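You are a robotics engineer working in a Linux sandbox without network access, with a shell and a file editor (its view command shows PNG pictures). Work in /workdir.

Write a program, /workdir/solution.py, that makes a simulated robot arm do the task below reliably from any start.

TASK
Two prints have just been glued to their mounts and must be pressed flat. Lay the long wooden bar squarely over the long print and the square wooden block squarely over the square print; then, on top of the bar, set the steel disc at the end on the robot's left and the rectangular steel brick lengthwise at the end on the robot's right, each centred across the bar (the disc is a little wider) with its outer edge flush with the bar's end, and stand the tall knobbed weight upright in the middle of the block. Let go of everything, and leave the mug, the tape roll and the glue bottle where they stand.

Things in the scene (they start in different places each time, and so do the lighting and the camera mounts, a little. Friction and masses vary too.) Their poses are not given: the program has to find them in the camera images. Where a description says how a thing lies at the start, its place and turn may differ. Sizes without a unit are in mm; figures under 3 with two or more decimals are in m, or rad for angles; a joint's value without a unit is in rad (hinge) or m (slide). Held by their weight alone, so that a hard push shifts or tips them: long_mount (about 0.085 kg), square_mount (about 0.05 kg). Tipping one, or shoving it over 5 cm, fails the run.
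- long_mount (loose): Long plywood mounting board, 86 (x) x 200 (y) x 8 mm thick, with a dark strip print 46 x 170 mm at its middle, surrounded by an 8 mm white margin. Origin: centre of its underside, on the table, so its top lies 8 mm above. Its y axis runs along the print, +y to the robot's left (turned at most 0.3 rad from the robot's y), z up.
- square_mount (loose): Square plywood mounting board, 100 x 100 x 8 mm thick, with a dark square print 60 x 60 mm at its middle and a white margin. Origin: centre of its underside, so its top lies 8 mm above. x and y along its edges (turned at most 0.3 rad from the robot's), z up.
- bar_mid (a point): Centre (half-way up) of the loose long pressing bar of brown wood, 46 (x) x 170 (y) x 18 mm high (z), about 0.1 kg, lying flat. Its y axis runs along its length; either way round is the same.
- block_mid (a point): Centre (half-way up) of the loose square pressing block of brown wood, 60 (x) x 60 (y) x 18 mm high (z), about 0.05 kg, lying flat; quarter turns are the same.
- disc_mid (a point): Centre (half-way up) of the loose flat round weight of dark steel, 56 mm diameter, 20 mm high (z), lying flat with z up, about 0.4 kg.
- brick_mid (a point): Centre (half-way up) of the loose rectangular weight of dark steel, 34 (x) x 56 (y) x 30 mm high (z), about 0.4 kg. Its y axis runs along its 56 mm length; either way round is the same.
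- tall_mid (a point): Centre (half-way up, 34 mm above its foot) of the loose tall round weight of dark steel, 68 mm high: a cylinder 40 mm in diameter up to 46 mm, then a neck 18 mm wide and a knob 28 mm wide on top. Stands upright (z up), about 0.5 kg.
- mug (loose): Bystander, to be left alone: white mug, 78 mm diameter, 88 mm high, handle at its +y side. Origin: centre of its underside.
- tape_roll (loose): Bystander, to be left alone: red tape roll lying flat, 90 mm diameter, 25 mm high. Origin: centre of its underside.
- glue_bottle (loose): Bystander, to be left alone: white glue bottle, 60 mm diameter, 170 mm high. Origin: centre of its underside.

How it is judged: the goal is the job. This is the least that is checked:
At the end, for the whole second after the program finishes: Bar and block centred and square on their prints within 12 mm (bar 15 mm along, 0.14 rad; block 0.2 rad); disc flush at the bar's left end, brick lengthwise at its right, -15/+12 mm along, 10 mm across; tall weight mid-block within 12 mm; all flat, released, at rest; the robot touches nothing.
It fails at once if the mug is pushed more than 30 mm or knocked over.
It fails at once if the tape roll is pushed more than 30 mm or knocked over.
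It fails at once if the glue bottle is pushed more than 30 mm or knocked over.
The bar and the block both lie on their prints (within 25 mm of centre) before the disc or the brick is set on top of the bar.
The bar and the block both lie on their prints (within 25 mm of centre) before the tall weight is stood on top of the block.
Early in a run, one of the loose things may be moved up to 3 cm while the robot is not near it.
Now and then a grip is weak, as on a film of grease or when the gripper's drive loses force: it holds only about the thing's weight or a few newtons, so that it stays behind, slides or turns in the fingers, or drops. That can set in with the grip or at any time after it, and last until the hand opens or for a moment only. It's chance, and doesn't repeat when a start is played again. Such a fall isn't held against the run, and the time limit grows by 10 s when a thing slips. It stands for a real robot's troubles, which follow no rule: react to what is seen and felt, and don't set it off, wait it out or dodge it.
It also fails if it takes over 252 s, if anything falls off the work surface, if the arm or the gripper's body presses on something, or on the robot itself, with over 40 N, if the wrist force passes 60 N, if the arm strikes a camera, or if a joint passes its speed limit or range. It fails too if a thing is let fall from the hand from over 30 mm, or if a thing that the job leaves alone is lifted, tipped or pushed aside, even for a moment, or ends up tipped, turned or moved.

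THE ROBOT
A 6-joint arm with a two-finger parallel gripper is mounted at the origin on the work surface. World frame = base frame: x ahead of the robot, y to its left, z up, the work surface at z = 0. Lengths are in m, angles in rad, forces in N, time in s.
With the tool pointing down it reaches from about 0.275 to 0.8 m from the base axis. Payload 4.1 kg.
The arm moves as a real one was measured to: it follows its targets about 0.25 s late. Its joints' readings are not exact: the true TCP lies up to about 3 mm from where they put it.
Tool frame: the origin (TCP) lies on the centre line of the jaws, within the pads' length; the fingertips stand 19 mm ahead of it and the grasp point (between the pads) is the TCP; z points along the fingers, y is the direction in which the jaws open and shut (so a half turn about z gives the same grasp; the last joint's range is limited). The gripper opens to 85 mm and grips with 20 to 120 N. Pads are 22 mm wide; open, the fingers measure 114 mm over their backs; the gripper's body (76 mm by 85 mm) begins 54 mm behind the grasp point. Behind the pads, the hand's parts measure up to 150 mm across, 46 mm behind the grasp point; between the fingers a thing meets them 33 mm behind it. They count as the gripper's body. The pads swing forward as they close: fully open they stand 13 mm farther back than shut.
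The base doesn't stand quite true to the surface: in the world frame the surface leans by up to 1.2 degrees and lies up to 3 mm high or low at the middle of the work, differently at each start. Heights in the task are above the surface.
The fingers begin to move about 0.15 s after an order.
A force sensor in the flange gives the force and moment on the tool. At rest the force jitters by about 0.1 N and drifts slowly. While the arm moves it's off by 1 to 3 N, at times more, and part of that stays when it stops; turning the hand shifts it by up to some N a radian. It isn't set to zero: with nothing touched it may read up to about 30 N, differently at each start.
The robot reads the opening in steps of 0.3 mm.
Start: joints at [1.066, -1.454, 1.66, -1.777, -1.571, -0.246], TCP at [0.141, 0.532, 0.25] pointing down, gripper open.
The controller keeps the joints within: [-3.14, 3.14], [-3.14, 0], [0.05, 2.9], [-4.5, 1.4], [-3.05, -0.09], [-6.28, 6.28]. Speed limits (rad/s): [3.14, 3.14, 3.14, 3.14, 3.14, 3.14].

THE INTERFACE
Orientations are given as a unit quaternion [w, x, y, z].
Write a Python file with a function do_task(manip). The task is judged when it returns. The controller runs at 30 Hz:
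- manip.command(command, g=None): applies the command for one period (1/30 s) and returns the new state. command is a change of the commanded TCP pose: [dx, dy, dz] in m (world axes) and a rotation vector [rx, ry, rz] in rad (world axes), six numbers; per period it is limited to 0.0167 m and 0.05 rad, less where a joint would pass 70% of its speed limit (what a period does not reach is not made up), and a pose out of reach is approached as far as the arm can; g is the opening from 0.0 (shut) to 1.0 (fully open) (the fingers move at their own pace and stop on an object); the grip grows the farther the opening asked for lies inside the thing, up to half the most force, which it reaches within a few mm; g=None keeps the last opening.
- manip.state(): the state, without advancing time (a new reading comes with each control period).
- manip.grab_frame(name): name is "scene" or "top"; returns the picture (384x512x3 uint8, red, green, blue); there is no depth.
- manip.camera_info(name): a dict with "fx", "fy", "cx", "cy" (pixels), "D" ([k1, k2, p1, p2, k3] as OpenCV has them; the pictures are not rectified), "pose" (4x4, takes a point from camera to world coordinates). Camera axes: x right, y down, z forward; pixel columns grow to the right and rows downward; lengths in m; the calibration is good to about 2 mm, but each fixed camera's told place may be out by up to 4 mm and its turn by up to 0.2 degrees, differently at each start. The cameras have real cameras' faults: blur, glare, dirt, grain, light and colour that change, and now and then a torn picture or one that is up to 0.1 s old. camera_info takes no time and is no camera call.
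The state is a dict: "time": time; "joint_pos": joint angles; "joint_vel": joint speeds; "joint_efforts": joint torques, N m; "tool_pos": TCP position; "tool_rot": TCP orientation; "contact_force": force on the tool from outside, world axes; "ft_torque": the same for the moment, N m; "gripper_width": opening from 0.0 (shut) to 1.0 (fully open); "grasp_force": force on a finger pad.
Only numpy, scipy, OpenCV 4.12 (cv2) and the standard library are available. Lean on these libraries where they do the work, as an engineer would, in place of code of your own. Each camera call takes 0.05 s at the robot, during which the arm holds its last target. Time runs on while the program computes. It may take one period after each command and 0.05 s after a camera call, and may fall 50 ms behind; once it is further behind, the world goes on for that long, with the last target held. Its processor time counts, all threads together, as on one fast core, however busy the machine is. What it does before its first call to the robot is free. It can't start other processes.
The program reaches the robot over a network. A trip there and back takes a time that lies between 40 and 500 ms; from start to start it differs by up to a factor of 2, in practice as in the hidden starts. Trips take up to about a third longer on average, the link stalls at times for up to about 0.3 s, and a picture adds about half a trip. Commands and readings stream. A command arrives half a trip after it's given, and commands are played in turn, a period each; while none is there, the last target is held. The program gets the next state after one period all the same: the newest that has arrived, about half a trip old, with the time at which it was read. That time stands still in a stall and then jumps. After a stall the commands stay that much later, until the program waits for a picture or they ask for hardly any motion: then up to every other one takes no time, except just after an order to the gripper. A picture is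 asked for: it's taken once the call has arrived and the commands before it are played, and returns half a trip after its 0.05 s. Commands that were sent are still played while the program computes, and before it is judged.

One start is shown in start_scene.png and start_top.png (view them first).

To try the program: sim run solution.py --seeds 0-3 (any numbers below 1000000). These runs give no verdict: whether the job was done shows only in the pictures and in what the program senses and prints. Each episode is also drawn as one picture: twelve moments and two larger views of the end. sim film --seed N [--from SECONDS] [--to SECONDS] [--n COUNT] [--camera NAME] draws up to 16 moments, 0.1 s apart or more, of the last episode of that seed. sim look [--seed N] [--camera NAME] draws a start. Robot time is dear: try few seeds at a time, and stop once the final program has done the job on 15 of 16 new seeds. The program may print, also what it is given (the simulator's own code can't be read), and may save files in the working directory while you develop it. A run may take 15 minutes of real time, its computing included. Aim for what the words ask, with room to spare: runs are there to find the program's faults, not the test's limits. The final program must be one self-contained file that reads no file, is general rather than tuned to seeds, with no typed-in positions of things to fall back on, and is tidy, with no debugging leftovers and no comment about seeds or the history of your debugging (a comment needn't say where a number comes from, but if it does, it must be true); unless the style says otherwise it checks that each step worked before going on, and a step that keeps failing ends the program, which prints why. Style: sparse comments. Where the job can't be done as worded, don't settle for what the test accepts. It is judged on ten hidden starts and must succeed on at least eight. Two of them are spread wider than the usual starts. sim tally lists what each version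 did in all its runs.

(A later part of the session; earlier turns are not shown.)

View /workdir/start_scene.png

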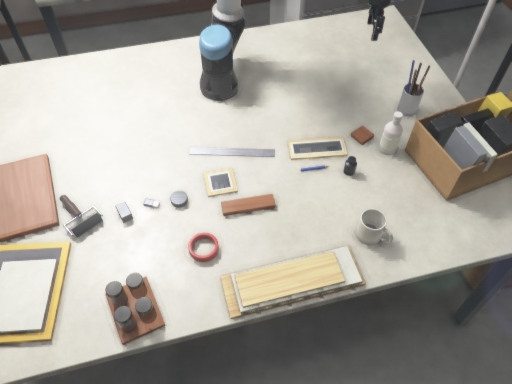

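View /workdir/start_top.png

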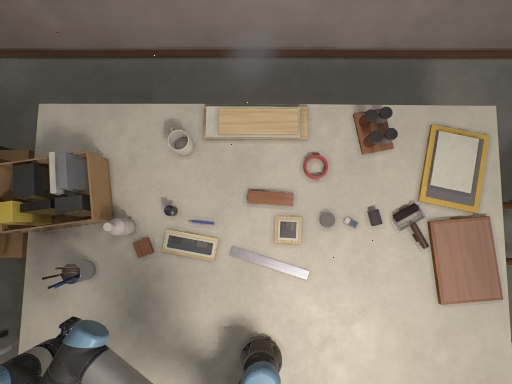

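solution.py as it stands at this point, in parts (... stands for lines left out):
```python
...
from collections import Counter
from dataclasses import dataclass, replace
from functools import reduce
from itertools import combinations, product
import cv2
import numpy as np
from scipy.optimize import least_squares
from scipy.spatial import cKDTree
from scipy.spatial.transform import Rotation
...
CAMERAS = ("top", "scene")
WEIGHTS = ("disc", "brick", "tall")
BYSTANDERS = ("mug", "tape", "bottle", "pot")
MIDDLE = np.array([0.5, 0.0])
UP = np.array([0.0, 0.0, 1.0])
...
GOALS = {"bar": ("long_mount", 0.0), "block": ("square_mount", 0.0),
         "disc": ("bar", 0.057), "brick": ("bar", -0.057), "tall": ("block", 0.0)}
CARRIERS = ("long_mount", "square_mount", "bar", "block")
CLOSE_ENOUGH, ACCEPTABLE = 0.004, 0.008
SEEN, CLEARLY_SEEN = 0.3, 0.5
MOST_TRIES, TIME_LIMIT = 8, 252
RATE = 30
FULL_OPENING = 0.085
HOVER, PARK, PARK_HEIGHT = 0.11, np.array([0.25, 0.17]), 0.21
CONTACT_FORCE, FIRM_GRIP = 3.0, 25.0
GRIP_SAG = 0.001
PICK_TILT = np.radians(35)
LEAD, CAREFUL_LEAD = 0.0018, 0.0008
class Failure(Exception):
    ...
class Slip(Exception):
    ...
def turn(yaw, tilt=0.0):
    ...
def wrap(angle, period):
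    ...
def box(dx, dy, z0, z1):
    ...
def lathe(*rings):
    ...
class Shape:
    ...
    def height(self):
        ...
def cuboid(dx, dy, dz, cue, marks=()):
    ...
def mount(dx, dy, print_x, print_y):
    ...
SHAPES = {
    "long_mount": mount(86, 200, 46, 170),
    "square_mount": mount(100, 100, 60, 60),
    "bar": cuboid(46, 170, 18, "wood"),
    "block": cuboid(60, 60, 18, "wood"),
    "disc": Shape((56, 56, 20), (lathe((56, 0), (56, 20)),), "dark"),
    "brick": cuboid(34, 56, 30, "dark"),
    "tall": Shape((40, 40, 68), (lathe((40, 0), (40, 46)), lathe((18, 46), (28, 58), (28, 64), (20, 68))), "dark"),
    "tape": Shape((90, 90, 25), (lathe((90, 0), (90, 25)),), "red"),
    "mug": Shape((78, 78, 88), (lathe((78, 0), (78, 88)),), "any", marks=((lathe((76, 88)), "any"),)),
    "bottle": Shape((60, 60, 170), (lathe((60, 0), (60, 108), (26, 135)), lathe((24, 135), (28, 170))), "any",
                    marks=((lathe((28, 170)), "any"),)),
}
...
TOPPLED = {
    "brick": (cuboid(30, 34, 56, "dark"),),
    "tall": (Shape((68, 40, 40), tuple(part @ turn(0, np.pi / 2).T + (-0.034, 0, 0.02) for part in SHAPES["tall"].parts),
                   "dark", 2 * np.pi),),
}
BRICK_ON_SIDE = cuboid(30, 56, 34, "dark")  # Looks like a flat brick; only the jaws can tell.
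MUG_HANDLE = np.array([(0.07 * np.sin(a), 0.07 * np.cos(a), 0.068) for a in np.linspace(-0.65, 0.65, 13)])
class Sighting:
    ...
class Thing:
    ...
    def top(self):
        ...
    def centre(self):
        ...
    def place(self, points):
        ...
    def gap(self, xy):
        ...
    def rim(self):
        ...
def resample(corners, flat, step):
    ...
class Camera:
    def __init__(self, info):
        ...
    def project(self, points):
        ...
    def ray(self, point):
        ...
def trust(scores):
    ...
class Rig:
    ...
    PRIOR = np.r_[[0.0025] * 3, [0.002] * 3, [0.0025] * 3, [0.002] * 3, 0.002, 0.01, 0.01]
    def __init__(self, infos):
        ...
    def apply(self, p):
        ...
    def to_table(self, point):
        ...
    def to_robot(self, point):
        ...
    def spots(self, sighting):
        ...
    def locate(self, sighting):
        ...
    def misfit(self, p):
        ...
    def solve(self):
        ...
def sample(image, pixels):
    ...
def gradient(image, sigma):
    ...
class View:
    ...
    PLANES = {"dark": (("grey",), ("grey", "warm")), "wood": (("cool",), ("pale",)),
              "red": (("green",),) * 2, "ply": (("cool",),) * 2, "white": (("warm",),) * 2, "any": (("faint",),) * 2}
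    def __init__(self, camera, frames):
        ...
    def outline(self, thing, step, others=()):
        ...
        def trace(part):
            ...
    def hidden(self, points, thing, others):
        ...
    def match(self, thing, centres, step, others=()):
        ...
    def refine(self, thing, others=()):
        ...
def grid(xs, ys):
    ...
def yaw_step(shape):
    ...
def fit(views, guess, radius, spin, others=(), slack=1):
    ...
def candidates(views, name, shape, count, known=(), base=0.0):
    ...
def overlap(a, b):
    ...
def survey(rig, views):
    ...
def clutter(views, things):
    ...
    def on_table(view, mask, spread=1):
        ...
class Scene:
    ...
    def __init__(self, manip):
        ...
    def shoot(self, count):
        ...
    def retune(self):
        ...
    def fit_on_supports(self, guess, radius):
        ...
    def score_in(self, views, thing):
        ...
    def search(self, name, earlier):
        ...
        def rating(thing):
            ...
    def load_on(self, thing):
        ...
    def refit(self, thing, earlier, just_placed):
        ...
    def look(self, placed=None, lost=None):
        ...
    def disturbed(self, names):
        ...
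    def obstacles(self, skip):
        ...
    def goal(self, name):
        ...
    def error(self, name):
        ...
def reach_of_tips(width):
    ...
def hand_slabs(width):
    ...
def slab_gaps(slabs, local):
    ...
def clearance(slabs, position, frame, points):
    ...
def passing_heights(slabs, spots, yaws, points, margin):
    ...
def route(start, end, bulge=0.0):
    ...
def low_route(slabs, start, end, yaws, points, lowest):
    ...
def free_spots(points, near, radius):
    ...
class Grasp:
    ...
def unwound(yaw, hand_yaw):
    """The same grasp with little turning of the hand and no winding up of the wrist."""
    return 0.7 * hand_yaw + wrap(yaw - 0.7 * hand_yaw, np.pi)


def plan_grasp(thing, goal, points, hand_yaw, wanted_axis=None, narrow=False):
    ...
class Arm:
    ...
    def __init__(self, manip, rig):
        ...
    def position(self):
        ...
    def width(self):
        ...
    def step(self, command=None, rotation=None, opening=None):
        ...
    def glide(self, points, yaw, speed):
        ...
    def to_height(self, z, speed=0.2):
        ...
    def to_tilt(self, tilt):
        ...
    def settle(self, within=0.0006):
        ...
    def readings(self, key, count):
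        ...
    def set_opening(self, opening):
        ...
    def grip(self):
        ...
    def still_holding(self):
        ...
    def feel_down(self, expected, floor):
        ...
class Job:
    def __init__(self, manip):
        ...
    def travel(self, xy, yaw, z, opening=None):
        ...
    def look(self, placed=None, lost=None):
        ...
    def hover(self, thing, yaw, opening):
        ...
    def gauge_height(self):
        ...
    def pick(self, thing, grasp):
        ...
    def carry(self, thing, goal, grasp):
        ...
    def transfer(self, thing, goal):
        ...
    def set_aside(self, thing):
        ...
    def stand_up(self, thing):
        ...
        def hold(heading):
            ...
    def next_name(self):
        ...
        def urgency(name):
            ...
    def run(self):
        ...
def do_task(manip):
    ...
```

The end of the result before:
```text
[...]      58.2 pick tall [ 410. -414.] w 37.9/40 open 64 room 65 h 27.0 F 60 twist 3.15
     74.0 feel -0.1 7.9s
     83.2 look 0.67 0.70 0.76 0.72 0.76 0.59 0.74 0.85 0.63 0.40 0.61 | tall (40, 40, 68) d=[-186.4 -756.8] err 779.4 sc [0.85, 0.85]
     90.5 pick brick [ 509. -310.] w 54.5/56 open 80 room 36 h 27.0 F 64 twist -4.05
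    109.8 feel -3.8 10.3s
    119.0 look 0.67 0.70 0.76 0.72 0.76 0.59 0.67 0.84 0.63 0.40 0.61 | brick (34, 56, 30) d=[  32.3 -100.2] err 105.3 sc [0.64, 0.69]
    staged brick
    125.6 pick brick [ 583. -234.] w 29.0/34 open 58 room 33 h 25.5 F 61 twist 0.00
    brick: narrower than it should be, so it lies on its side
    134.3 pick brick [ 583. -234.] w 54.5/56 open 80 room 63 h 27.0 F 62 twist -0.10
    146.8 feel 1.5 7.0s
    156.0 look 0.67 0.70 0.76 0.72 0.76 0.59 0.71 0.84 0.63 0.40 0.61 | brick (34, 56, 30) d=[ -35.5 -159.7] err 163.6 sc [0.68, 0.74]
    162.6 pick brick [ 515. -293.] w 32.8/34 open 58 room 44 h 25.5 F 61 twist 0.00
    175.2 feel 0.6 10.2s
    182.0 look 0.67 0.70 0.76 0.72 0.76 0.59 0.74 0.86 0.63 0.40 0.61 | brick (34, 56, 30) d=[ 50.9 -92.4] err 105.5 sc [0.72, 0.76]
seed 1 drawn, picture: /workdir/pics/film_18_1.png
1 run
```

```bash
cd /workdir; python3 - <<'E'
s=open('solution.py').read()
s=s.replace("    return 0.7 * hand_yaw + wrap(yaw - 0.7 * hand_yaw, np.pi)","    middle = np.clip(0.7 * hand_yaw, -1.2, 1.2)\n    return middle + wrap(yaw - middle, np.pi)")
open('solution.py','w').write(s)
E
sed -n 1,480p solution.py
```

```bash
cd /workdir; sed -n '481,$p' solution.py; awk 'length>125' solution.py | wc -l
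```

```text
"""Lay a bar and a block on two prints and weight them down."""
from collections import Counter
from dataclasses import dataclass, replace
from functools import reduce
from itertools import combinations, product

import cv2
import numpy as np
from scipy.optimize import least_squares
from scipy.spatial import cKDTree
from scipy.spatial.transform import Rotation

cv2.setNumThreads(1)

CAMERAS = ("top", "scene")
WEIGHTS = ("disc", "brick", "tall")
BYSTANDERS = ("mug", "tape", "bottle", "pot")
MIDDLE = np.array([0.5, 0.0])
UP = np.array([0.0, 0.0, 1.0])

# What each thing goes on, and how far to the left along it.
GOALS = {"bar": ("long_mount", 0.0), "block": ("square_mount", 0.0),
         "disc": ("bar", 0.057), "brick": ("bar", -0.057), "tall": ("block", 0.0)}
CARRIERS = ("long_mount", "square_mount", "bar", "block")
CLOSE_ENOUGH, ACCEPTABLE = 0.004, 0.008
SEEN, CLEARLY_SEEN = 0.3, 0.5
MOST_TRIES, TIME_LIMIT = 8, 252

RATE = 30
FULL_OPENING = 0.085
HOVER, PARK, PARK_HEIGHT = 0.11, np.array([0.25, 0.17]), 0.21
CONTACT_FORCE, FIRM_GRIP = 3.0, 25.0
GRIP_SAG = 0.001
PICK_TILT = np.radians(35)
LEAD, CAREFUL_LEAD = 0.0018, 0.0008


class Failure(Exception):
    """A step keeps failing."""


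class Slip(Exception):
    """The fingers have closed further than the thing they held allows."""


def turn(yaw, tilt=0.0):
    """A frame whose x axis heads along the yaw and whose z axis leans that way by the tilt."""
    c, s, ct, st = np.cos(yaw), np.sin(yaw), np.cos(tilt), np.sin(tilt)
    return np.array([[c * ct, -s, c * st], [s * ct, c, s * st], [-st, 0.0, ct]])


def wrap(angle, period):
    return (angle + period / 2) % period - period / 2


# ---------------------------------------------------------------- shapes

def box(dx, dy, z0, z1):
    return np.array([(i * dx / 2, j * dy / 2, z) for i in (-1, 1) for j in (-1, 1) for z in (z0, z1)]) / 1000


def lathe(*rings):
    a = np.linspace(0, 2 * np.pi, 24, endpoint=False)
    return np.vstack([np.c_[d / 2 * np.cos(a), d / 2 * np.sin(a), 0 * a + z] for d, z in rings]) / 1000


@dataclass(frozen=True, eq=False)
class Shape:
    """Convex parts whose joint outline shows as `cue`, and outlines marked on the top face."""
    size: tuple
    parts: tuple
    cue: str
    period: float = 0.0
    marks: tuple = ()

    @property
    def height(self):
        return self.size[2] / 1000


def cuboid(dx, dy, dz, cue, marks=()):
    return Shape((dx, dy, dz), (box(dx, dy, 0, dz),), cue, np.pi / 2 if dx == dy else np.pi, marks)


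def mount(dx, dy, print_x, print_y):
    marks = ((box(print_x, print_y, 8, 8), "dark"), (box(print_x + 16, print_y + 16, 8, 8), "white"))
    return cuboid(dx, dy, 8, "ply", marks)


SHAPES = {
    "long_mount": mount(86, 200, 46, 170),
    "square_mount": mount(100, 100, 60, 60),
    "bar": cuboid(46, 170, 18, "wood"),
    "block": cuboid(60, 60, 18, "wood"),
    "disc": Shape((56, 56, 20), (lathe((56, 0), (56, 20)),), "dark"),
    "brick": cuboid(34, 56, 30, "dark"),
    "tall": Shape((40, 40, 68), (lathe((40, 0), (40, 46)), lathe((18, 46), (28, 58), (28, 64), (20, 68))), "dark"),
    "tape": Shape((90, 90, 25), (lathe((90, 0), (90, 25)),), "red"),
    "mug": Shape((78, 78, 88), (lathe((78, 0), (78, 88)),), "any", marks=((lathe((76, 88)), "any"),)),
    "bottle": Shape((60, 60, 170), (lathe((60, 0), (60, 108), (26, 135)), lathe((24, 135), (28, 170))), "any",
                    marks=((lathe((28, 170)), "any"),)),
}
SHAPES["pot"] = SHAPES["mug"]  # A pen pot can pass for the mug, so both are sought and avoided alike.
# Weights that have fallen over, with what was their top towards +x.
TOPPLED = {
    "brick": (cuboid(30, 34, 56, "dark"),),
    "tall": (Shape((68, 40, 40), tuple(part @ turn(0, np.pi / 2).T + (-0.034, 0, 0.02) for part in SHAPES["tall"].parts),
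                   "dark", 2 * np.pi),),
}
BRICK_ON_SIDE = cuboid(30, 56, 34, "dark")  # Looks like a flat brick; only the jaws can tell.
MUG_HANDLE = np.array([(0.07 * np.sin(a), 0.07 * np.cos(a), 0.068) for a in np.linspace(-0.65, 0.65, 13)])


@dataclass(eq=False)
class Sighting:
    """A thing's centre as each camera saw it, so that it can be placed anew when the rig is retuned."""
    height: float
    rays: list
    scores: np.ndarray


@dataclass(eq=False)
class Thing:
    name: str
    shape: Shape
    xy: np.ndarray
    yaw: float = 0.0
    base: float = 0.0
    score: float = 0.0
    sighting: Sighting = None

    @property
    def top(self):
        return self.base + self.shape.height

    @property
    def centre(self):
        return np.r_[self.xy, self.base + self.shape.height / 2]

    def place(self, points):
        return points @ turn(self.yaw).T + np.r_[self.xy, self.base]

    def gap(self, xy):
        """Signed distance of points from the footprint."""
        half = np.array(self.shape.size[:2]) / 2000
        local = (xy - self.xy) @ turn(self.yaw)[:2, :2]
        if not self.shape.period:
            return np.linalg.norm(local, axis=-1) - half[0]
        q = np.abs(local) - half
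        return np.linalg.norm(np.maximum(q, 0), axis=-1) + np.minimum(q.max(-1), 0)

    def rim(self):
        points = np.vstack(self.shape.parts)[:, :2].astype(np.float32)
        hull = cv2.convexHull(points)[:, 0]
        return self.place(resample(np.c_[hull, np.zeros(len(hull))], hull, 0.008)[0])[:, :2]


def resample(corners, flat, step):
    """Evenly spaced points along a closed polygon, with the outward normals of its flat image."""
    side = np.roll(flat, -1, 0) - flat
    length = np.linalg.norm(side, axis=1) + 1e-9
    ends = np.cumsum(length)
    count = max(8, int(ends[-1] / step))
    at = (np.arange(count) + 0.5) * ends[-1] / count
    i = np.searchsorted(ends, at)
    share = (1 - (ends[i] - at) / length[i])[:, None]
    points = corners[i] * (1 - share) + np.roll(corners, -1, 0)[i] * share
    return points, np.c_[side[i, 1], -side[i, 0]] / length[i, None]


# ---------------------------------------------------------------- cameras

class Camera:
    def __init__(self, info):
        self.K = np.array([[info["fx"], 0, info["cx"]], [0, info["fy"], info["cy"]], [0, 0, 1.0]])
        self.D = np.asarray(info["D"], float)
        self.told = np.asarray(info["pose"], float)
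        self.R, self.eye = self.told[:3, :3], self.told[:3, 3]

    def project(self, points):
        q = (points - self.eye) @ self.R
        x, y = q[..., 0] / q[..., 2], q[..., 1] / q[..., 2]
        k1, k2, p1, p2, k3 = self.D
        r = x * x + y * y
        f = 1 + r * (k1 + r * (k2 + r * k3))
        u = x * f + 2 * p1 * x * y + p2 * (r + 2 * x * x)
        v = y * f + 2 * p2 * x * y + p1 * (r + 2 * y * y)
        return np.stack([u * self.K[0, 0] + self.K[0, 2], v * self.K[1, 1] + self.K[1, 2]], -1)

    def ray(self, point):
        return (point - self.eye) @ self.R


def trust(scores):
    return np.maximum(scores, 0.02) ** 2 * (0.6, 0.4)[:len(scores)]


class Rig:
    """Ties both cameras and the robot to the table frame, in which the surface is z = 0.

    The unknowns are each camera's shift and turn and the surface's height and lean; the evidence
    is things seen by both cameras, heights felt, and things seen where the hand left them.
    """
    PRIOR = np.r_[[0.0025] * 3, [0.002] * 3, [0.0025] * 3, [0.002] * 3, 0.002, 0.01, 0.01]

    def __init__(self, infos):
        self.cameras = [Camera(info) for info in infos]
        self.pairs, self.touches, self.climbs, self.anchors = {}, [], [], []
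        self.unknowns = np.zeros(15)
        self.apply(self.unknowns)

    def apply(self, p):
        self.lean = Rotation.from_rotvec([p[13], p[14], 0]).as_matrix()
        self.origin = np.r_[MIDDLE, p[12]] - self.lean @ np.r_[MIDDLE, 0]
        for camera, q in zip(self.cameras, (p[:6], p[6:12])):
            camera.R = self.lean.T @ Rotation.from_rotvec(q[3:]).as_matrix() @ camera.told[:3, :3]
            camera.eye = self.to_table(camera.told[:3, 3] + q[:3])

    def to_table(self, point):
        return (point - self.origin) @ self.lean

    def to_robot(self, point):
        return point @ self.lean.T + self.origin

    def spots(self, sighting):
        """Where each camera puts a sighting."""
        rays = [camera.R @ ray for camera, ray in zip(self.cameras, sighting.rays)]
        return np.array([(c.eye + r * (sighting.height - c.eye[2]) / r[2])[:2] for c, r in zip(self.cameras, rays)])

    def locate(self, sighting):
        return np.average(self.spots(sighting), 0, trust(sighting.scores))

    def misfit(self, p):
        self.apply(p)
        terms = [p / self.PRIOR]
        terms += [np.diff(self.spots(s), axis=0)[0] / 0.001 for s in self.pairs.values()]
        terms += [[(self.to_table(point)[2] - height) / 0.001] for point, height in self.touches]
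        terms += [[(self.to_table(end)[2] - self.to_table(start)[2] - rise) / 0.0015] for start, end, rise in self.climbs]
        terms += [[(self.locate(s) - self.to_table(point)[:2]) @ axis / 0.0012] for s, point, axis in self.anchors]
        return np.concatenate(terms)

    def solve(self):
        self.unknowns = least_squares(self.misfit, self.unknowns, x_scale=self.PRIOR, loss="soft_l1",
                                      f_scale=2.0, max_nfev=8).x
        self.apply(self.unknowns)


def sample(image, pixels):
    flat = pixels.reshape(-1, pixels.shape[-2], 2).astype(np.float32)
    values = cv2.remap(image, flat, None, cv2.INTER_LINEAR, borderMode=cv2.BORDER_CONSTANT)
    return values.reshape(pixels.shape[:-1] + image.shape[2:])


def gradient(image, sigma):
    smooth = cv2.GaussianBlur(image, (0, 0), sigma)
    return np.dstack([cv2.Scharr(smooth, cv2.CV_32F, 1, 0), cv2.Scharr(smooth, cv2.CV_32F, 0, 1)]) / 32


class View:
    """One camera's picture as gradients of a few colour planes, in units of each plane's faint edge."""
    # The planes that rise going outwards across each kind of outline: (on the table, on something else).
    PLANES = {"dark": (("grey",), ("grey", "warm")), "wood": (("cool",), ("pale",)),
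              "red": (("green",),) * 2, "ply": (("cool",),) * 2, "white": (("warm",),) * 2, "any": (("faint",),) * 2}

    def __init__(self, camera, frames):
        self.camera = camera
        image = np.median(frames, 0).astype(np.float32) + 4
        small = cv2.resize(image, None, fx=0.25, fy=0.25, interpolation=cv2.INTER_AREA)
        light = cv2.GaussianBlur(cv2.medianBlur(small.clip(0, 255).astype(np.uint8), 15), (0, 0), 2)
        self.image = image / (cv2.resize(light, image.shape[1::-1]).astype(np.float32) + 1)
        r, g, b = cv2.split(self.image)
        grey = 0.3 * r + 0.59 * g + 0.11 * b
        warm, green = (r - b) / (grey + 0.5), (g - r) / (grey + 0.5)
        self.tints = {"dark": 1 - grey, "wood": warm}
        d_grey, d_warm, d_green = (gradient(plane, 0.6) for plane in (grey, warm, green))
        self.edges = {"grey": d_grey / 0.06, "faint": d_grey / 0.012, "warm": d_warm / 0.025, "cool": d_warm / -0.025,
                      "green": d_green / 0.05, "pale": (d_green - 0.3 * d_warm + 0.15 * d_grey) / 0.03}
        self.fields = {plane: e / np.sqrt(e[..., :1] ** 2 + e[..., 1:] ** 2 + 1) for plane, e in self.edges.items()}

    def outline(self, thing, step, others=()):
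        """The thing's edges as a list of (planes, table points, image normals), less those hidden by others."""
        def trace(part):
            corners = thing.place(part)
            flat = self.camera.project(corners).astype(np.float32)
            order = cv2.convexHull(flat, returnPoints=False)[:, 0]
            return (*resample(corners[order], flat[order], step), flat[order])

        traced = [trace(part) for part in thing.shape.parts]
        lines = []
        for points, normals, hull in traced:
            keep = np.ones(len(points), bool)
            for other in (t[2] for t in traced if t[2] is not hull):
                keep &= [cv2.pointPolygonTest(other, p, False) < 0 for p in self.camera.project(points).tolist()]
            lines.append((thing.shape.cue, points[keep], normals[keep]))
        lines += [(cue, *trace(part)[:2]) for part, cue in thing.shape.marks]
        visible = []
        for cue, points, normals in lines:
            keep = ~self.hidden(points, thing, others)
            if keep.any():
                visible.append((self.PLANES[cue][int(thing.base > 0)], points[keep], normals[keep]))
        return visible

    def hidden(self, points, thing, others):
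        hidden = np.zeros(len(points), bool)
        for other in others:
            if other.name == thing.name or other.top <= thing.base + 1e-3 or np.linalg.norm(other.xy - thing.xy) > 0.25:
                continue
            z = np.linspace(other.base, other.top, 2 + int(other.shape.height / 0.015))[:, None]
            rays = self.camera.eye - points
            along = (z - points[:, 2]) / rays[:, 2]
            spots = points[:, :2] + along[..., None] * rays[:, :2]
            hidden |= ((other.gap(spots) < 0.004) & (along > -1e-4)).any(0)
        return hidden

    def match(self, thing, centres, step, others=()):
        """How well the outline fits, from about 0 to 1, with the thing shifted to each of the centres."""
        origin = self.camera.project(thing.centre)
        shifts = self.camera.project(np.c_[centres, np.full(len(centres), thing.centre[2])]) - origin
        total, count = np.zeros(len(centres)), 0
        for planes, points, normals in self.outline(thing, step, others):
            pixels = shifts[:, None].astype(np.float32) + self.camera.project(points).astype(np.float32)
            n, agreement = normals.astype(np.float32), []
            for plane in planes:
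                field = sample(self.fields[plane], pixels)
                across = field[..., 0] * n[:, 0] + field[..., 1] * n[:, 1]
                along = field[..., 0] * n[:, 1] - field[..., 1] * n[:, 0]
                agreement.append(across * (across if plane == "faint" else np.abs(across)) - along * along)
            weights = 1 / ((n @ n.T) ** 2).mean(1)  # Short sides count as much as long ones.
            total += reduce(np.maximum, agreement) @ (weights / weights.mean())
            count += len(points)
        return total / max(count, 12)

    def refine(self, thing, others=()):
        """Slide the outline onto the nearest edges."""
        thing = replace(thing)
        offsets = np.linspace(-2.5, 2.5, 21)
        for reach in (1.5, 1.0, 0.8):
            lines = self.outline(thing, 1.0, others)
            rows, gaps, weights = [], [], []
            for k, (planes, points, normals) in enumerate(lines):
                pixels = self.camera.project(points)
                probes = pixels[:, None] + offsets[:, None] * normals[:, None]
                slopes = np.array([(sample(self.edges[plane], probes) * normals[:, None]).sum(2) for plane in planes])
                slope = (np.abs(slopes) if "faint" in planes else slopes.clip(0)).sum(0)
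                best = (slope * np.exp(-0.25 * (offsets / reach) ** 2)).argmax(1)
                lobe = slope ** 3 * (np.abs(offsets - offsets[best, None]) < 1.3) + 1e-12
                gaps.append(lobe @ offsets / lobe.sum(1))
                peak = slope[np.arange(len(best)), best]
                weights.append(peak ** 2 / (peak ** 2 + 1) * (2.0 if "grey" in planes else 1.0))
                moves = [np.array([1.0, 0, 0]), np.array([0, 1.0, 0]), np.cross(UP, points - thing.centre) / 0.05]
                rates = [((self.camera.project(points + 0.001 * m) - pixels) * normals).sum(1) for m in moves]
                rows.append(np.c_[np.transpose(rates), np.tile(np.eye(len(lines))[k], (len(points), 1))])
            if not rows:
                break
            A, b, w = np.vstack(rows), np.concatenate(gaps), np.concatenate(weights)
            A[:, 2] *= bool(thing.shape.period)
            damping = np.diag(np.r_[0.02, 0.02, 0.02, np.full(len(lines), 2.0)])
            x = np.zeros(A.shape[1])
            for _ in range(4):
                robust = w / (1 + ((b - A @ x) / (0.5 * reach)) ** 2)
                x = np.linalg.solve(A.T @ (A * robust[:, None]) + damping, A.T @ (robust * b))
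            thing.xy = thing.xy + x[:2] / 1000
            thing.yaw += x[2] / 50
        thing.score = self.match(thing, thing.xy[None], 1.0, others)[0]
        return thing


def grid(xs, ys):
    return np.stack(np.meshgrid(xs, ys, indexing="ij"), -1)


def yaw_step(shape):
    return 0.012 / np.hypot(*shape.size[:2]) * 1000


def fit(views, guess, radius, spin, others=(), slack=1):
    """The best pose near a guess; `slack` is how far the cameras may disagree, in cells."""
    cell = 0.003
    steps = np.arange(-round(radius / cell), round(radius / cell) + 1) * cell
    centres = guess.xy + grid(steps, steps)
    turns = int(min(spin, guess.shape.period / 2) / yaw_step(guess.shape) + 0.7) if guess.shape.period else 0
    yaws = guess.yaw + np.arange(-turns, turns + 1) * yaw_step(guess.shape)
    maps = np.array([[view.match(replace(guess, yaw=yaw), centres.reshape(-1, 2), 2.0, others).reshape(centres.shape[:2])
                      for yaw in yaws] for view in views])
    window = np.ones((2 * slack + 1,) * 2, np.uint8)
    joint = 0.2 * maps.sum(0) + np.array([[cv2.dilate(m, window) for m in per_view] for per_view in maps]).sum(0)
    k, i, j = np.unravel_index(joint.argmax(), joint.shape)
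    near = np.abs(centres - centres[i, j]).max(2) < (slack + 0.5) * cell
    fits = [view.refine(replace(guess, xy=centres[near][m[k][near].argmax()], yaw=yaws[k]), others)
            for view, m in zip(views, maps)]
    scores = np.array([f.score for f in fits])
    sighting = Sighting(guess.centre[2], [view.camera.ray(f.centre) for view, f in zip(views, fits)], scores)
    discord = max(0.0, np.linalg.norm(fits[0].xy - fits[-1].xy) - (slack + 0.5) * cell)
    return replace(guess, xy=np.average([f.xy for f in fits], 0, trust(scores)), sighting=sighting,
                   yaw=np.average([f.yaw for f in fits], 0, trust(scores)), score=scores.mean() - 20 * discord)


def candidates(views, name, shape, count, known=(), base=0.0):
    """The likeliest places of a shape anywhere on the work area, clear of the known things."""
    cell, tile = 0.005, 48
    centres = grid(0.17 + cell * np.arange(3 * tile), -0.72 + cell * np.arange(6 * tile))
    yaws = [0.0]
    if shape.period:
        half = 0.4 if shape.cue == "ply" else shape.period / 2
        yaws = np.linspace(-half, half, int(2 * half / (1.5 * yaw_step(shape))) + 2)
    radius = np.linalg.norm(centres, axis=2)
    allowed = (radius > 0.25) & (radius < (1.05 if name in ("mug", "pot", "tape") else 0.88))
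    for other in known:
        allowed &= other.gap(centres) > min(shape.size[:2]) / 4000
    tint = {"ply": "dark", "dark": "dark", "wood": "wood"}.get(shape.cue)
    if tint:
        tops = np.dstack([centres, np.full(radius.shape, base + shape.height)])
        strength = sum(sample(cv2.blur(view.tints[tint], (5, 5)), view.camera.project(tops)) for view in views)
        allowed &= strength >= np.quantile(strength[allowed], 0.92)
    joint = np.zeros((len(yaws),) + radius.shape, np.float32)
    for view in views:
        maps = np.zeros_like(joint)
        for i in range(0, radius.shape[0], tile):
            for j in range(0, radius.shape[1], tile):
                part = np.s_[i:i + tile, j:j + tile]
                spots = centres[part][allowed[part]]
                if len(spots) > 3:
                    for k, yaw in enumerate(yaws):
                        probe = Thing(name, shape, spots.mean(0), yaw, base)
                        maps[k][part][allowed[part]] = view.match(probe, spots, sum(shape.size) / 55 if tint else 2.5)
        joint += [cv2.dilate(m, np.ones((3, 3), np.uint8)) + 0.2 * m for m in maps]
    best, found = joint.max(0), []
    for _ in range(count):
        i, j = np.unravel_index(best.argmax(), best.shape)
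        found.append(Thing(name, shape, centres[i, j], yaws[joint[:, i, j].argmax()], base))
        best[np.linalg.norm(centres - centres[i, j], axis=2) < 0.035] = -1
    return found


def overlap(a, b):
    return min(a.gap(b.xy), b.gap(a.xy)) < 0.008 and min(a.top, b.top) - max(a.base, b.base) > 0.001


def survey(rig, views):
    """Find everything from scratch, tuning the rig on the way."""
    things = {}
    groups = [("long_mount",), ("square_mount",), ("bar",), ("block",), ("tape",), WEIGHTS, ("bottle", "mug", "pot")]
    for names in groups:
        count, slack = (2, 4) if len(names) == 1 else (5, 1)
        options = [[fit(views, guess, 0.015, 0.15, things.values(), slack)
                    for guess in candidates(views, name, SHAPES[name], count, things.values())] for name in names]
        for thing in max(product(*options), key=lambda choice: sum(t.score for t in choice)
                         - sum(overlap(a, b) for a, b in combinations(choice, 2))):
            things[thing.name] = thing
            if thing.shape.cue != "any" and thing.sighting.scores.min() > 0.4:
                rig.pairs[thing.name] = thing.sighting
        if len(things) >= 5:
            rig.solve()
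            for thing in things.values():
                thing.xy = rig.locate(thing.sighting)
    doubtful = min(things["mug"], things["pot"], key=lambda t: t.score)
    if doubtful.score < 0.4:
        del things[doubtful.name]
    return things


def clutter(views, things):
    """Points (x, y, assumed height) on whatever else lies on the table."""
    spots = grid(np.arange(0.15, 0.9, 0.003), np.arange(-0.7, 0.7, 0.003))
    points = np.dstack([spots, np.full(spots.shape[:2], 0.008)])
    top = views[0]
    unknown = np.ones(top.image.shape[:2], np.uint8)
    for thing in things.values():
        hull = cv2.convexHull(top.camera.project(thing.place(np.vstack(thing.shape.parts))).round().astype(np.int32))
        cv2.fillConvexPoly(unknown, hull, 0)
        cv2.polylines(unknown, [hull], True, 0, 4)

    def on_table(view, mask, spread=1):
        return cv2.dilate(sample(mask.astype(np.uint8), view.camera.project(points)), np.ones((spread, spread), np.uint8))

    found = unknown = on_table(top, unknown)
    for view, spread in zip(views, (1, 7)):
        image = cv2.GaussianBlur(view.image, (0, 0), 0.8)
        grey = image.mean(2)
        found = found & on_table(view, (grey < 0.6) | (np.ptp(image, axis=2) > 0.15 * grey), spread)
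```

```text
    _, labels, stats, _ = cv2.connectedComponentsWithStats(found)
    area = stats[labels, cv2.CC_STAT_AREA] * found
    # Pale parts of small things show only as edges beside the rest.
    beside = cv2.dilate((area >= 8).astype(np.uint8), cv2.getStructuringElement(cv2.MORPH_ELLIPSE, (15, 15)))
    edges = beside & unknown & on_table(top, np.linalg.norm(top.edges["grey"], axis=2) > 0.8)
    keep = (area >= 8) | (edges > 0)
    return np.c_[spots[keep], np.where(area[keep] > 250, 0.05, 0.016)]


class Scene:
    """What is where, kept up to date from the pictures."""

    def __init__(self, manip):
        self.manip = manip
        self.rig = Rig([manip.camera_info(name) for name in CAMERAS])
        for _ in range(3):
            self.views = self.shoot(3)
            self.rig.pairs.clear()
            self.things = survey(self.rig, self.views)
            missing = [name for name in (*GOALS, "long_mount", "square_mount") if self.things[name].score < SEEN]
            if not missing:
                break
        else:
            raise Failure(f"cannot find: {', '.join(missing)}")
        self.clutter = clutter(self.views, self.things)

    def shoot(self, count):
        return [View(camera, [self.manip.grab_frame(name) for _ in range(count)])
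                for camera, name in zip(self.rig.cameras, CAMERAS)]

    def retune(self):
        self.rig.solve()
        for thing in self.things.values():
            thing.xy = self.rig.locate(thing.sighting)

    def fit_on_supports(self, guess, radius):
        """Fit a thing near a guess, resting on the table or on whatever nearby suits the pictures best."""
        lower = CARRIERS[:(*CARRIERS, guess.name).index(guess.name)]
        carriers = [self.things[name] for name in lower]
        levels = {0.0} | {round(t.top, 4) for t in carriers if t.gap(guess.xy) < radius + 0.02}
        fits = [fit(self.views, replace(guess, base=level), radius, 0.3, self.things.values()) for level in levels]
        for found in fits:
            inside = max([t.top for t in carriers if t.gap(found.xy) < -0.003], default=0.0)
            beside = max([t.top for t in carriers if t.gap(found.xy) < 0.02], default=0.0)
            found.score -= 0.3 * (not inside - 0.001 < found.base < beside + 0.001)
        return max(fits, key=lambda t: t.score)

    def score_in(self, views, thing):
        """How well a sighted thing fits other pictures at the same place."""
        spots = dict(zip(self.rig.cameras, self.rig.spots(thing.sighting)))
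        return np.mean([v.match(thing, spots[v.camera][None], 1.0, self.things.values())[0] for v in views])

    def search(self, name, earlier):
        """Look for a lost thing everywhere, in every way it can lie, distrusting what earlier pictures show too."""
        last = self.things[name]
        rivals = [t for t in self.things.values() if t.name != name and t.name not in CARRIERS]
        found = [self.fit_on_supports(last, 0.036)]
        for shape in (SHAPES[name], *TOPPLED.get(name, ())):
            found += [self.fit_on_supports(guess, 0.018) for guess in candidates(self.views, name, shape, 6, rivals)]

        def rating(thing):
            stale = self.score_in(earlier, thing) if np.linalg.norm(thing.xy - last.xy) > 0.03 else 0.0
            clash = any(overlap(thing, t) for t in self.things.values() if t.name != name)
            return thing.score - 0.7 * max(stale, 0.0) - clash - 0.06 * (thing.shape is not SHAPES[name])

        return max(found, key=rating)

    def load_on(self, thing):
        return [t for t in self.things.values() if t.base > thing.top - 0.001 and thing.gap(t.xy) < 0.01]

    def refit(self, thing, earlier, just_placed):
        """The thing as the new pictures show it, or None if they do not."""
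        if thing.name in GOALS:
            found = self.fit_on_supports(thing, 0.018 if just_placed else 0.036)
        else:
            found = fit(self.views, thing, 0.036, 0.3, self.things.values())
        covered = bool(self.load_on(thing))
        if not just_placed and (covered or thing.base > 0 or thing.name in BYSTANDERS):
            # What is stacked or faint was measured at least as well before: it takes a clear sign to move it.
            stay = self.score_in(self.views, thing)
            moved = found.score > max(SEEN, stay + 0.08) and np.linalg.norm(found.xy - thing.xy) > 0.0025
            if not moved and (stay > SEEN or covered or thing.name in BYSTANDERS):
                return thing
        if thing.name in GOALS and found.score < (CLEARLY_SEEN if just_placed else 0.75 * thing.score):
            found = max(found, self.search(thing.name, earlier), key=lambda t: t.score)
        return found if found.score >= SEEN else None

    def look(self, placed=None, lost=None):
        """Take new pictures and update everything, starting with a thing just placed or lost."""
        earlier = self.views
        for count in (2, 3, 3):
            self.views = self.shoot(count)
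            unseen = []
            for name in sorted(self.things, key=lambda n: n not in (placed, lost)):
                found = self.search(name, earlier) if name == lost else self.refit(self.things[name], earlier, name == placed)
                if found and found.score >= SEEN or name in BYSTANDERS:
                    self.things[name] = found
                else:
                    unseen.append(name)
            if not unseen:
                return
        raise Failure(f"lost sight of: {', '.join(unseen)}")

    def disturbed(self, names):
        """Whether the oblique camera, which sees under the hand, shows that one of these has moved."""
        views = [View(self.rig.cameras[1], [self.manip.grab_frame(CAMERAS[1])])]
        for thing in (self.things[name] for name in set(names)):
            now = fit(views, thing, 0.036, 0.3, self.things.values(), 0)
            if (np.linalg.norm(now.xy - self.rig.spots(thing.sighting)[1]) > 0.004
                    and now.score > max(0.6 * thing.sighting.scores[1], self.score_in(views, thing) + 0.15)):
                return True
        return False

    def obstacles(self, skip):
        """Points (x, y, height) that outline everything but one thing."""
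        clouds = [self.clutter]
        for thing in self.things.values():
            if thing.name == "bottle":
                clouds.append(thing.place(np.vstack(thing.shape.parts)))
            elif thing.name != skip:
                rim = thing.rim()
                clouds.append(np.c_[rim, np.full(len(rim), thing.top)])
            if thing.name in ("mug", "pot"):
                clouds.append(thing.place(MUG_HANDLE))
        return np.vstack(clouds)

    def goal(self, name):
        carrier, along = GOALS[name]
        under = self.things[carrier]
        yaw = wrap(under.yaw, np.pi)
        return Thing(name, SHAPES[name], under.xy + along * turn(yaw)[:2, 1], yaw, under.top)

    def error(self, name):
        """Distance from the goal, with a turn counted by how far it moves the thing's ends."""
        thing, goal = self.things[name], self.goal(name)
        if thing.shape is not goal.shape:
            return np.inf
        twist = wrap(thing.yaw - goal.yaw, goal.shape.period) if goal.shape.period else 0.0
        return max(np.linalg.norm(thing.xy - goal.xy), abs(twist) * max(goal.shape.size[1] / 2000, 0.05))


# ---------------------------------------------------------------- hand geometry

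def reach_of_tips(width):
    """How far the fingertips stand ahead of the TCP at an opening."""
    return 0.019 - 0.013 * (width / FULL_OPENING) ** 2.3


def hand_slabs(width):
    """Boxes around the hand: half size along tool x, half size along the jaws, underside above the TCP."""
    return np.array([(0.012, width / 2 + 0.015, -reach_of_tips(width)),
                     (0.016, width / 2 + 0.026, 0.012),
                     (0.020, 0.054 + width / 4, 0.030),
                     (0.038, 0.043, 0.050),
                     (0.050, 0.050, 0.150)])


def slab_gaps(slabs, local):
    q = np.abs(local[:, :2]) - slabs[:, None, :2]
    return np.linalg.norm(np.maximum(q, 0), axis=2) + np.minimum(q.max(2), 0)


def clearance(slabs, position, frame, points):
    """Sideways room between the hand and whatever is high enough to meet it."""
    local = (points - position) @ frame
    return slab_gaps(slabs, local)[local[:, 2] + 0.002 > slabs[:, 2:]].min(initial=1.0)


def passing_heights(slabs, spots, yaws, points, margin):
    """The lowest TCP height at which the upright hand grazes nothing, at each spot of a route."""
    heights = []
    for xy, yaw in zip(spots, yaws):
        local = (points[np.abs(points[:, :2] - xy).max(1) < 0.1 + margin] - np.r_[xy, 0]) @ turn(yaw)
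        heights.append((local[:, 2] - slabs[:, 2:])[slab_gaps(slabs, local) < margin].max(initial=0.0))
    return np.array(heights)


def route(start, end, bulge=0.0):
    """A line, bowed sideways by a share of its length and kept within the arm's reach."""
    shares = np.linspace(0, 1, 2 + int(np.linalg.norm(end - start) * (1 + abs(bulge)) / 0.015))[:, None]
    step = end - start
    spots = start + shares * step + bulge * np.sin(np.pi * shares) * (-step[1], step[0])
    radius = np.linalg.norm(spots, axis=1, keepdims=True)
    return spots / radius * radius.clip(min(0.3, *radius[[0, -1], 0]), max(0.75, *radius[[0, -1], 0]))


def low_route(slabs, start, end, yaws, points, lowest):
    """A short route that stays low and crosses over little, and the height to take it at."""
    options = []
    for bulge in (0.0, 0.15, -0.15, 0.3, -0.3, 0.45, -0.45):
        spots = route(start, end, bulge)
        needs = passing_heights(slabs, spots, np.linspace(*yaws, len(spots)), points, 0.01)
        height = max(lowest, needs.max() + 0.012)
        steps = np.linalg.norm(np.diff(spots, axis=0), axis=1)
        options.append((steps @ (1 + 2 * (needs[1:] > 0)) + 12 * height, spots, height))
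    return min(options, key=lambda option: option[0])[1:]


def free_spots(points, near, radius):
    """Bare places well within reach, the nearest first."""
    spots = grid(np.arange(0.3, 0.7, 0.02), np.arange(-0.45, 0.46, 0.02)).reshape(-1, 2)
    spots = spots[np.abs(np.linalg.norm(spots, axis=1) - 0.55) < 0.12]
    spots = spots[cKDTree(points[:, :2]).query(spots)[0] > radius]
    if not len(spots):
        raise Failure("there is no free place on the table")
    return spots[np.argsort(np.linalg.norm(spots - near, axis=1))]


@dataclass
class Grasp:
    """A hold: the hand's yaw at pick and place, the thing's size across and along the pads, the TCP's height on it."""
    yaw: float
    place_yaw: float
    width: float
    length: float
    height: float
    opening: float
    room: float = 0.0
    merit: float = 0.0


def unwound(yaw, hand_yaw):
    """The same grasp with little turning of the hand and no winding up of the wrist."""
    middle = np.clip(0.7 * hand_yaw, -1.2, 1.2)
    return middle + wrap(yaw - middle, np.pi)


def plan_grasp(thing, goal, points, hand_yaw, wanted_axis=None, narrow=False):
    """The hold from above that leaves most room at both ends of the move."""
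    shape = thing.shape
    near = points[np.minimum(*(np.linalg.norm(points[:, :2] - t.xy, axis=1) for t in (thing, goal))) < 0.15]
    if shape.period:
        sides = [(thing.yaw, shape.size[1], shape.size[0]), (thing.yaw + np.pi / 2, shape.size[0], shape.size[1])]
        twist = wrap(goal.yaw - thing.yaw, shape.period)
        twists = [twist] if shape.period > 2 else [twist, twist - np.copysign(np.pi / 2, twist)]
    else:
        sides = [(yaw, *shape.size[:2]) for yaw in np.arange(12) * np.pi / 12]
        twists = np.arange(-1, 2) * np.pi / 4
    options = []
    for (yaw, width, length), twist, spare, rise in product(sides, twists, (0.024, 0.016), (0.0, 0.005)):
        yaw, width, length = unwound(yaw, hand_yaw), width / 1000, length / 1000
        if width + spare > FULL_OPENING:
            continue
        height = max(0.0065, shape.height - 0.042, 0.27 * shape.height) + rise + reach_of_tips(width)
        grasp = Grasp(yaw, yaw + twist, width, length, height, width + spare)
        slabs = np.vstack([hand_slabs(grasp.opening), hand_slabs(width)])
        grasp.room = min(clearance(slabs, np.r_[t.xy, t.base + height], turn(y), near)
                         for t, y in ((thing, grasp.yaw), (goal, grasp.place_yaw)))
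        grasp.merit = (min(grasp.room, 0.012) + 0.1 * min(grasp.room, 0.04) + 0.7 * spare - 1.5 * rise
                       - (0.6 if narrow else 0.1) * width - 0.001 * abs(twist) - 0.0003 * abs(yaw - hand_yaw))
        if wanted_axis is not None:
            grasp.merit += 0.003 * abs(turn(grasp.place_yaw)[:2, 1] @ wanted_axis)
        options.append(grasp)
    return max(options, key=lambda g: g.merit)


# ---------------------------------------------------------------- arm

class Arm:
    """Moves the TCP in the table frame, with the hand pointing down at a yaw and a tilt."""

    def __init__(self, manip, rig):
        self.manip, self.rig = manip, rig
        self.state = manip.state()
        self.command = np.array(self.state["tool_pos"])
        self.rotation = Rotation.from_quat(self.state["tool_rot"], scalar_first=True)
        self.yaw = self.rotation.as_euler("xyz")[2]
        self.tilt = 0.0
        self.held = None

    @property
    def position(self):
        return self.rig.to_table(self.command)

    @property
    def width(self):
        return self.state["gripper_width"] * FULL_OPENING

    def step(self, command=None, rotation=None, opening=None):
        command = self.command if command is None else command
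        rotation = self.rotation if rotation is None else rotation
        change = np.r_[command - self.command, (rotation * self.rotation.inv()).as_rotvec()]
        self.state = self.manip.command(change, None if opening is None else min(opening / FULL_OPENING, 1.0))
        self.command, self.rotation = command, rotation
        if self.held is not None and self.width < self.held - 0.004:
            self.held = None
            raise Slip

    def glide(self, points, yaw, speed):
        """Follow a polyline with gentle starts and stops, turning to the yaw on the way."""
        path = np.vstack([self.command, self.rig.to_robot(np.atleast_2d(points))])
        along = np.r_[0, np.cumsum(np.linalg.norm(np.diff(path, axis=0), axis=1) + 1e-9)]
        start, first_yaw = self.rotation, self.yaw
        end = Rotation.from_matrix(self.rig.lean @ turn(yaw, self.tilt) @ np.diag([1.0, -1.0, -1.0]))
        spin = Rotation.from_rotvec(self.rig.lean @ UP * (yaw - first_yaw))
        trim = (end * (spin * start).inv()).as_rotvec()
        cruise = max(along[-1] / speed, abs(yaw - first_yaw) / 1.1, np.linalg.norm(trim) / 0.6, 0.15)
        shares = np.cumsum(np.convolve(np.ones(int(cruise * RATE) + 1), np.hanning(16)[1:-1]))
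        for share in shares / shares[-1]:
            self.yaw = first_yaw + share * (yaw - first_yaw)
            spin = Rotation.from_rotvec(self.rig.lean @ UP * (self.yaw - first_yaw))
< truncated lines 302-305 >
..._height(self, z, speed=0.2):
        self.glide(np.r_[self.position[:2], z], self.yaw, speed)

    def to_tilt(self, tilt):
        self.tilt = tilt
        self.to_height(self.position[2])

    def settle(self, within=0.0006):
        """Wait until the readings show the arm at its target; make up any motion the controller dropped."""
        for _ in range(3):
            for _ in range(int(2.5 * RATE)):
                self.step()
                if np.linalg.norm(self.state["tool_pos"] - self.command) < within:
                    return
            target = self.position
            self.command = np.array(self.state["tool_pos"])
            self.rotation = Rotation.from_quat(self.state["tool_rot"], scalar_first=True)
            self.glide(target, self.yaw, 0.05)
        raise Failure(f"the arm cannot reach {self.position.round(3)}")

    def readings(self, key, count):
        values = []
        for _ in range(count):
            self.step()
            values.append(self.state[key])
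        return np.array(values)

    def set_opening(self, opening):
        self.held = None
        for _ in range(3 * RATE):
            self.step(opening=opening)
            if abs(self.width - opening) < 0.002:
                return
        raise Failure("the fingers do not open")

    def grip(self):
        """Shut the fingers gently and wait until they have stopped."""
        first, last, since = self.width, self.width, self.state["time"]
        for tick in range(4 * RATE):
            self.step(opening=max(first - 0.04 * tick / RATE, 0.0) if tick < RATE else 0.0)
            if abs(self.width - last) > 0.0004:
                last, since = self.width, self.state["time"]
            elif tick > RATE and self.width < first - 0.003 and self.state["time"] - since > 0.3:
                break

    def still_holding(self):
        """After a slip: wait for the fingers to stop, and tell whether anything is left between them."""
        for _ in range(10):
            if np.ptp(self.readings("gripper_width", 10)) * FULL_OPENING < 0.001 and self.state["grasp_force"] > 1:
                break
            if self.width < 0.008:
                break
        self.held = self.width if self.width > 0.008 else None
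        return self.held is not None

    def feel_down(self, expected, floor):
        """Sink until something is felt and stay just above it; returns the TCP there, or None at the floor.

        The arm is stiff and the readings are late, so the command never runs more than LEAD ahead
        of the last reading. That bounds the force, whatever the link does.
        """
        self.settle()
        rest = np.median(self.readings("contact_force", 8)[:, 2])
        sag = self.command[2] - self.state["tool_pos"][2]
        for _ in range(25 * RATE):
            read = self.state["tool_pos"][2] + sag
            if self.state["contact_force"][2] - rest > CONTACT_FORCE:
                touch = np.r_[self.command[:2], read]
                self.step(touch + 0.0015 * UP)
                self.readings("time", 2)
                self.step(touch + 0.0003 * UP)
                return touch
            height = self.position[2]
            if height <= floor:
                return None
            ahead = LEAD if height > expected else CAREFUL_LEAD
            self.step(np.r_[self.command[:2], np.clip(read - ahead, self.command[2] - 2.5 * ahead / RATE, self.command[2])])
        return None


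# ---------------------------------------------------------------- the job

class Job:
    def __init__(self, manip):
        self.scene = Scene(manip)
        self.rig = self.scene.rig
        self.arm = Arm(manip, self.rig)
        self.tries, self.placings = Counter(), Counter()
        self.fallen = set()
        self.deadline = TIME_LIMIT

    def travel(self, xy, yaw, z, opening=None):
        """Take the empty hand to a place, over everything on the way."""
        arm = self.arm
        spots = route(arm.position[:2], xy)
        safe = passing_heights(hand_slabs(FULL_OPENING), spots, np.linspace(arm.yaw, yaw, len(spots)),
                               self.scene.obstacles(None), 0.03).max() + 0.025
        if arm.position[2] < safe - 0.001:
            arm.to_height(safe)
        arm.step(opening=opening)
        arm.glide(np.c_[spots, np.linspace(arm.position[2], max(z, safe), len(spots))][1:], yaw, 0.35)

    def look(self, placed=None, lost=None):
        """Draw the arm back, on the side where the work goes on, and take new pictures."""
        arm, scene = self.arm, self.scene
        pending = [n for n in GOALS if scene.error(n) > ACCEPTABLE]
        side = np.copysign(1, scene.things[pending[0]].xy[1] if pending else arm.position[1])
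        arm.to_height(max(HOVER + 0.03, arm.position[2]))
        if arm.tilt:
            arm.to_tilt(0.0)
        self.travel(PARK * (1, side), arm.yaw, PARK_HEIGHT)
        arm.readings("time", 4)
        scene.look(placed, lost)
        if lost:
            self.fallen.add(lost)

    def hover(self, thing, yaw, opening):
        """Wait over a thing; False if it, or what matters for moving it, has shifted since the last look."""
        self.travel(thing.xy, yaw, HOVER + thing.base, opening)
        near = [t.name for t in self.scene.things.values() if t.gap(thing.xy) < 0.12]
        if self.scene.disturbed([*near, GOALS[thing.name][0]]):
            print(f"{thing.name}: something has moved, looking again")
            return False
        return True

    def gauge_height(self):
        """Touch the top of the bar, since the cameras give the surface's lean better than its height."""
        for _ in range(3):
            bar = self.scene.things["bar"]
            if self.hover(bar, wrap(bar.yaw, np.pi) + np.pi / 2, 0.02):
                expected = bar.top + reach_of_tips(0.02)
                self.arm.to_height(expected + 0.009, 0.12)
                touch = self.arm.feel_down(expected - 0.009, expected - 0.009)
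                self.arm.to_height(expected + 0.025)
                if touch is not None:
                    self.rig.touches.append((touch, expected))
                    self.scene.retune()
                    return
            self.look()
        raise Failure("the bar is not felt where it is seen")

    def pick(self, thing, grasp):
        """Lower the open hand, by feel where room is tight, and take a firm hold."""
        arm, height = self.arm, thing.base + grasp.height
        arm.set_opening(grasp.opening)
        if grasp.room < 0.002:
            arm.to_height(height + 0.015, 0.08)
            if arm.feel_down(height + 0.015, height) is not None:
                arm.to_height(arm.position[2] + 0.008)
        else:
            arm.to_height(height, 0.12)
        arm.settle()
        for _ in range(3):
            arm.grip()
            on_sides = abs(arm.width + 0.002 - grasp.width) < 0.005
            if on_sides and arm.state["grasp_force"] > FIRM_GRIP:
                arm.held = arm.width
                return True
            print(f"{thing.name}: poor grip, {arm.state['grasp_force']:.0f} N at {arm.width * 1000:.0f} mm")
            arm.set_opening(grasp.opening)
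            if not on_sides:
                break
        return False

    def carry(self, thing, goal, grasp):
        """Carry the thing low and set it down by feel, from as high as it may have slid in the fingers."""
        arm = self.arm
        picked_at, rise = arm.command, goal.base - thing.base
        landing = arm.position[2] + rise
        inside = thing.shape.height - grasp.height + reach_of_tips(grasp.width)
        slide = min(inside, 0.021)
        for droop in (0.0, inside - slide, inside - slide):
            try:
                slabs = np.vstack([hand_slabs(grasp.width), (grasp.length / 2, grasp.width / 2, -grasp.height - droop)])
                above = landing + droop + slide
                spots, height = low_route(slabs, arm.position[:2], goal.xy, (arm.yaw, grasp.place_yaw),
                                          self.scene.obstacles(thing.name), max(above, thing.top + reach_of_tips(0) + 0.005))
                arm.to_height(height, 0.12)
                arm.glide(np.c_[spots, np.full(len(spots), height)][1:], grasp.place_yaw, 0.18)
                if height > above + 0.001:
                    arm.to_height(above, 0.1)
                touch = arm.feel_down(landing - 0.001, landing - 0.005)
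                if touch is not None and abs(arm.position[2] - landing - GRIP_SAG) < 0.005:
                    self.rig.climbs.append((picked_at, touch, rise + GRIP_SAG))
                arm.readings("time", 6)
                return True
            except Slip:
                if not arm.still_holding():
                    self.deadline += 10
                    print(f"{thing.name}: slipped out of the fingers")
                    return False
        raise Failure(f"the {thing.name} keeps sliding in the fingers")

    def transfer(self, thing, goal):
        """One try at moving a thing, ending with a fresh look at the result."""
        scene, arm, name = self.scene, self.arm, thing.name
        # The jaws centre a thing along their own axis only, so vary that axis to calibrate both ways.
        wanted = self.rig.anchors[-1][2][::-1] * (-1, 1) if self.rig.anchors else None
        grasp = plan_grasp(thing, goal, scene.obstacles(name), arm.yaw, wanted, narrow=name in self.fallen)
        if not self.hover(thing, grasp.yaw, grasp.opening):
            return self.look()
        if not self.pick(thing, grasp):
            return self.look(lost=name)
        if name == "brick" and arm.width < grasp.width - 0.0035 < 0.034:
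            print("brick: narrower than it should be, so it lies on its side")
            arm.set_opening(grasp.opening)
            scene.things[name] = replace(thing, shape=BRICK_ON_SIDE)
            return None
        if not self.carry(thing, goal, grasp):
            return self.look(lost=name)
        released_at, axis = arm.command, turn(arm.yaw)[:2, 1]
        arm.set_opening(grasp.opening)
        self.placings[name] += 1
        scene.things[name] = replace(goal, sighting=thing.sighting)
        self.look(placed=name)
        placed = scene.things[name]
        if placed.sighting.scores.min() > SEEN and np.linalg.norm(placed.xy - goal.xy) < 0.012:
            self.rig.anchors.append((placed.sighting, released_at, axis))
        scene.retune()

    def set_aside(self, thing):
        spot = free_spots(self.scene.obstacles(None), thing.xy, 0.07)[0]
        self.transfer(thing, replace(thing, xy=spot, base=0.0))

    def stand_up(self, thing):
        """Take a fallen weight with the hand leaning over its top, give it a quarter turn, and stand it on the table."""
        arm, points = self.arm, self.scene.obstacles(thing.name)
        length, width, thickness = np.array(thing.shape.size) / 1000
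        height, ahead = max(0.027, thickness - 0.018), max(0.0, 0.026 - length / 2)
        landing, slabs = length / 2 + ahead, hand_slabs(width + 0.024)

        def hold(heading):
            return np.r_[thing.xy + ahead * turn(heading)[:2, 0], thing.base + height], turn(heading, PICK_TILT)

        heading = max(thing.yaw + np.arange(0, 6, thing.shape.period), key=lambda h: clearance(slabs, *hold(h), points))
        yaw = unwound(heading, arm.yaw)
        sign = np.sign(np.cos(yaw - heading))
        upright = sign * (PICK_TILT - np.pi / 2)
        # Leaning across the arm's plane keeps the wrist off the table.
        stands = ((spot, np.arctan2(spot[1], spot[0]) + side * np.pi / 2)
                  for spot in free_spots(self.scene.obstacles(None), thing.xy, 0.06) for side in (1, -1))
        spot, place_yaw = next((s for s in stands if clearance(slabs, np.r_[s[0], landing], turn(s[1], upright), points) > 0.03),
                               (None, None))
        grasp = Grasp(yaw, place_yaw, width, length, height, width + 0.024, clearance(slabs, *hold(heading), points))
        if spot is None or grasp.room < -0.01:
            raise Failure(f"the {thing.name} has fallen over where there is no room to stand it up")
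        self.travel(hold(heading)[0][:2], yaw, HOVER + 0.03, grasp.opening)
        arm.to_tilt(sign * PICK_TILT)
        if self.pick(thing, grasp):
            try:
                spots = route(arm.position[:2], spot)
                swept = np.array([(0.05, 0.05, -0.05), (0.15, 0.15, 0.03)])
                over = max(0.07, passing_heights(swept, spots, np.zeros(len(spots)), points, 0.0).max() + 0.01)
                arm.to_height(over, 0.12)
                arm.glide(np.c_[spots, np.full(len(spots), over)][1:], place_yaw, 0.18)
                arm.to_tilt(upright)
                arm.to_height(landing + 0.015, 0.1)
                arm.feel_down(landing, landing - 0.008)
                arm.readings("time", 6)
            except Slip:
                if arm.still_holding():
                    raise Failure(f"the {thing.name} shifted in the fingers while being stood up") from None
            arm.set_opening(grasp.opening)
        self.look(lost=thing.name)

    def next_name(self):
        """The wood comes first; of the weights, any that lies on the work, then those with room around them."""
        scene = self.scene
        late = self.arm.state["time"] > self.deadline - 35 * (1 + sum(scene.error(n) > ACCEPTABLE for n in GOALS))
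        pending = [n for n in GOALS if scene.error(n) > (
            ACCEPTABLE if late or scene.load_on(scene.things[n]) or self.placings[n] >= 3 else CLOSE_ENOUGH)]
        if not pending or pending[0] not in WEIGHTS:
            return pending[0] if pending else None

        def urgency(name):
            thing = scene.things[name]
            if thing.base > 0 or thing.shape is not SHAPES[name]:
                return 1.0
            return min(plan_grasp(thing, scene.goal(name), scene.obstacles(name), 0.0).room, 0.012)

        return max(pending, key=urgency)

    def run(self):
        scene = self.scene
        self.gauge_height()
        while name := self.next_name():
            if self.tries[name] >= MOST_TRIES:
                raise Failure(f"the {name} is still not in place after {MOST_TRIES} tries")
            if self.arm.state["time"] > self.deadline - 18:
                raise Failure(f"out of time with the {name} not in place")
            self.tries[name] += 1
            load = scene.load_on(scene.things[name])
            thing = load[0] if load else scene.things[name]
            if thing.shape is not SHAPES[thing.name]:
                self.stand_up(thing)
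            elif load:
                self.set_aside(thing)
            else:
                self.transfer(thing, scene.goal(name))
        print("done; offsets seen (mm):", {name: round(1000 * float(scene.error(name)), 1) for name in GOALS})


def do_task(manip):
    try:
        Job(manip).run()
    except Failure as reason:
        print(f"stopped: {reason}")
2
```

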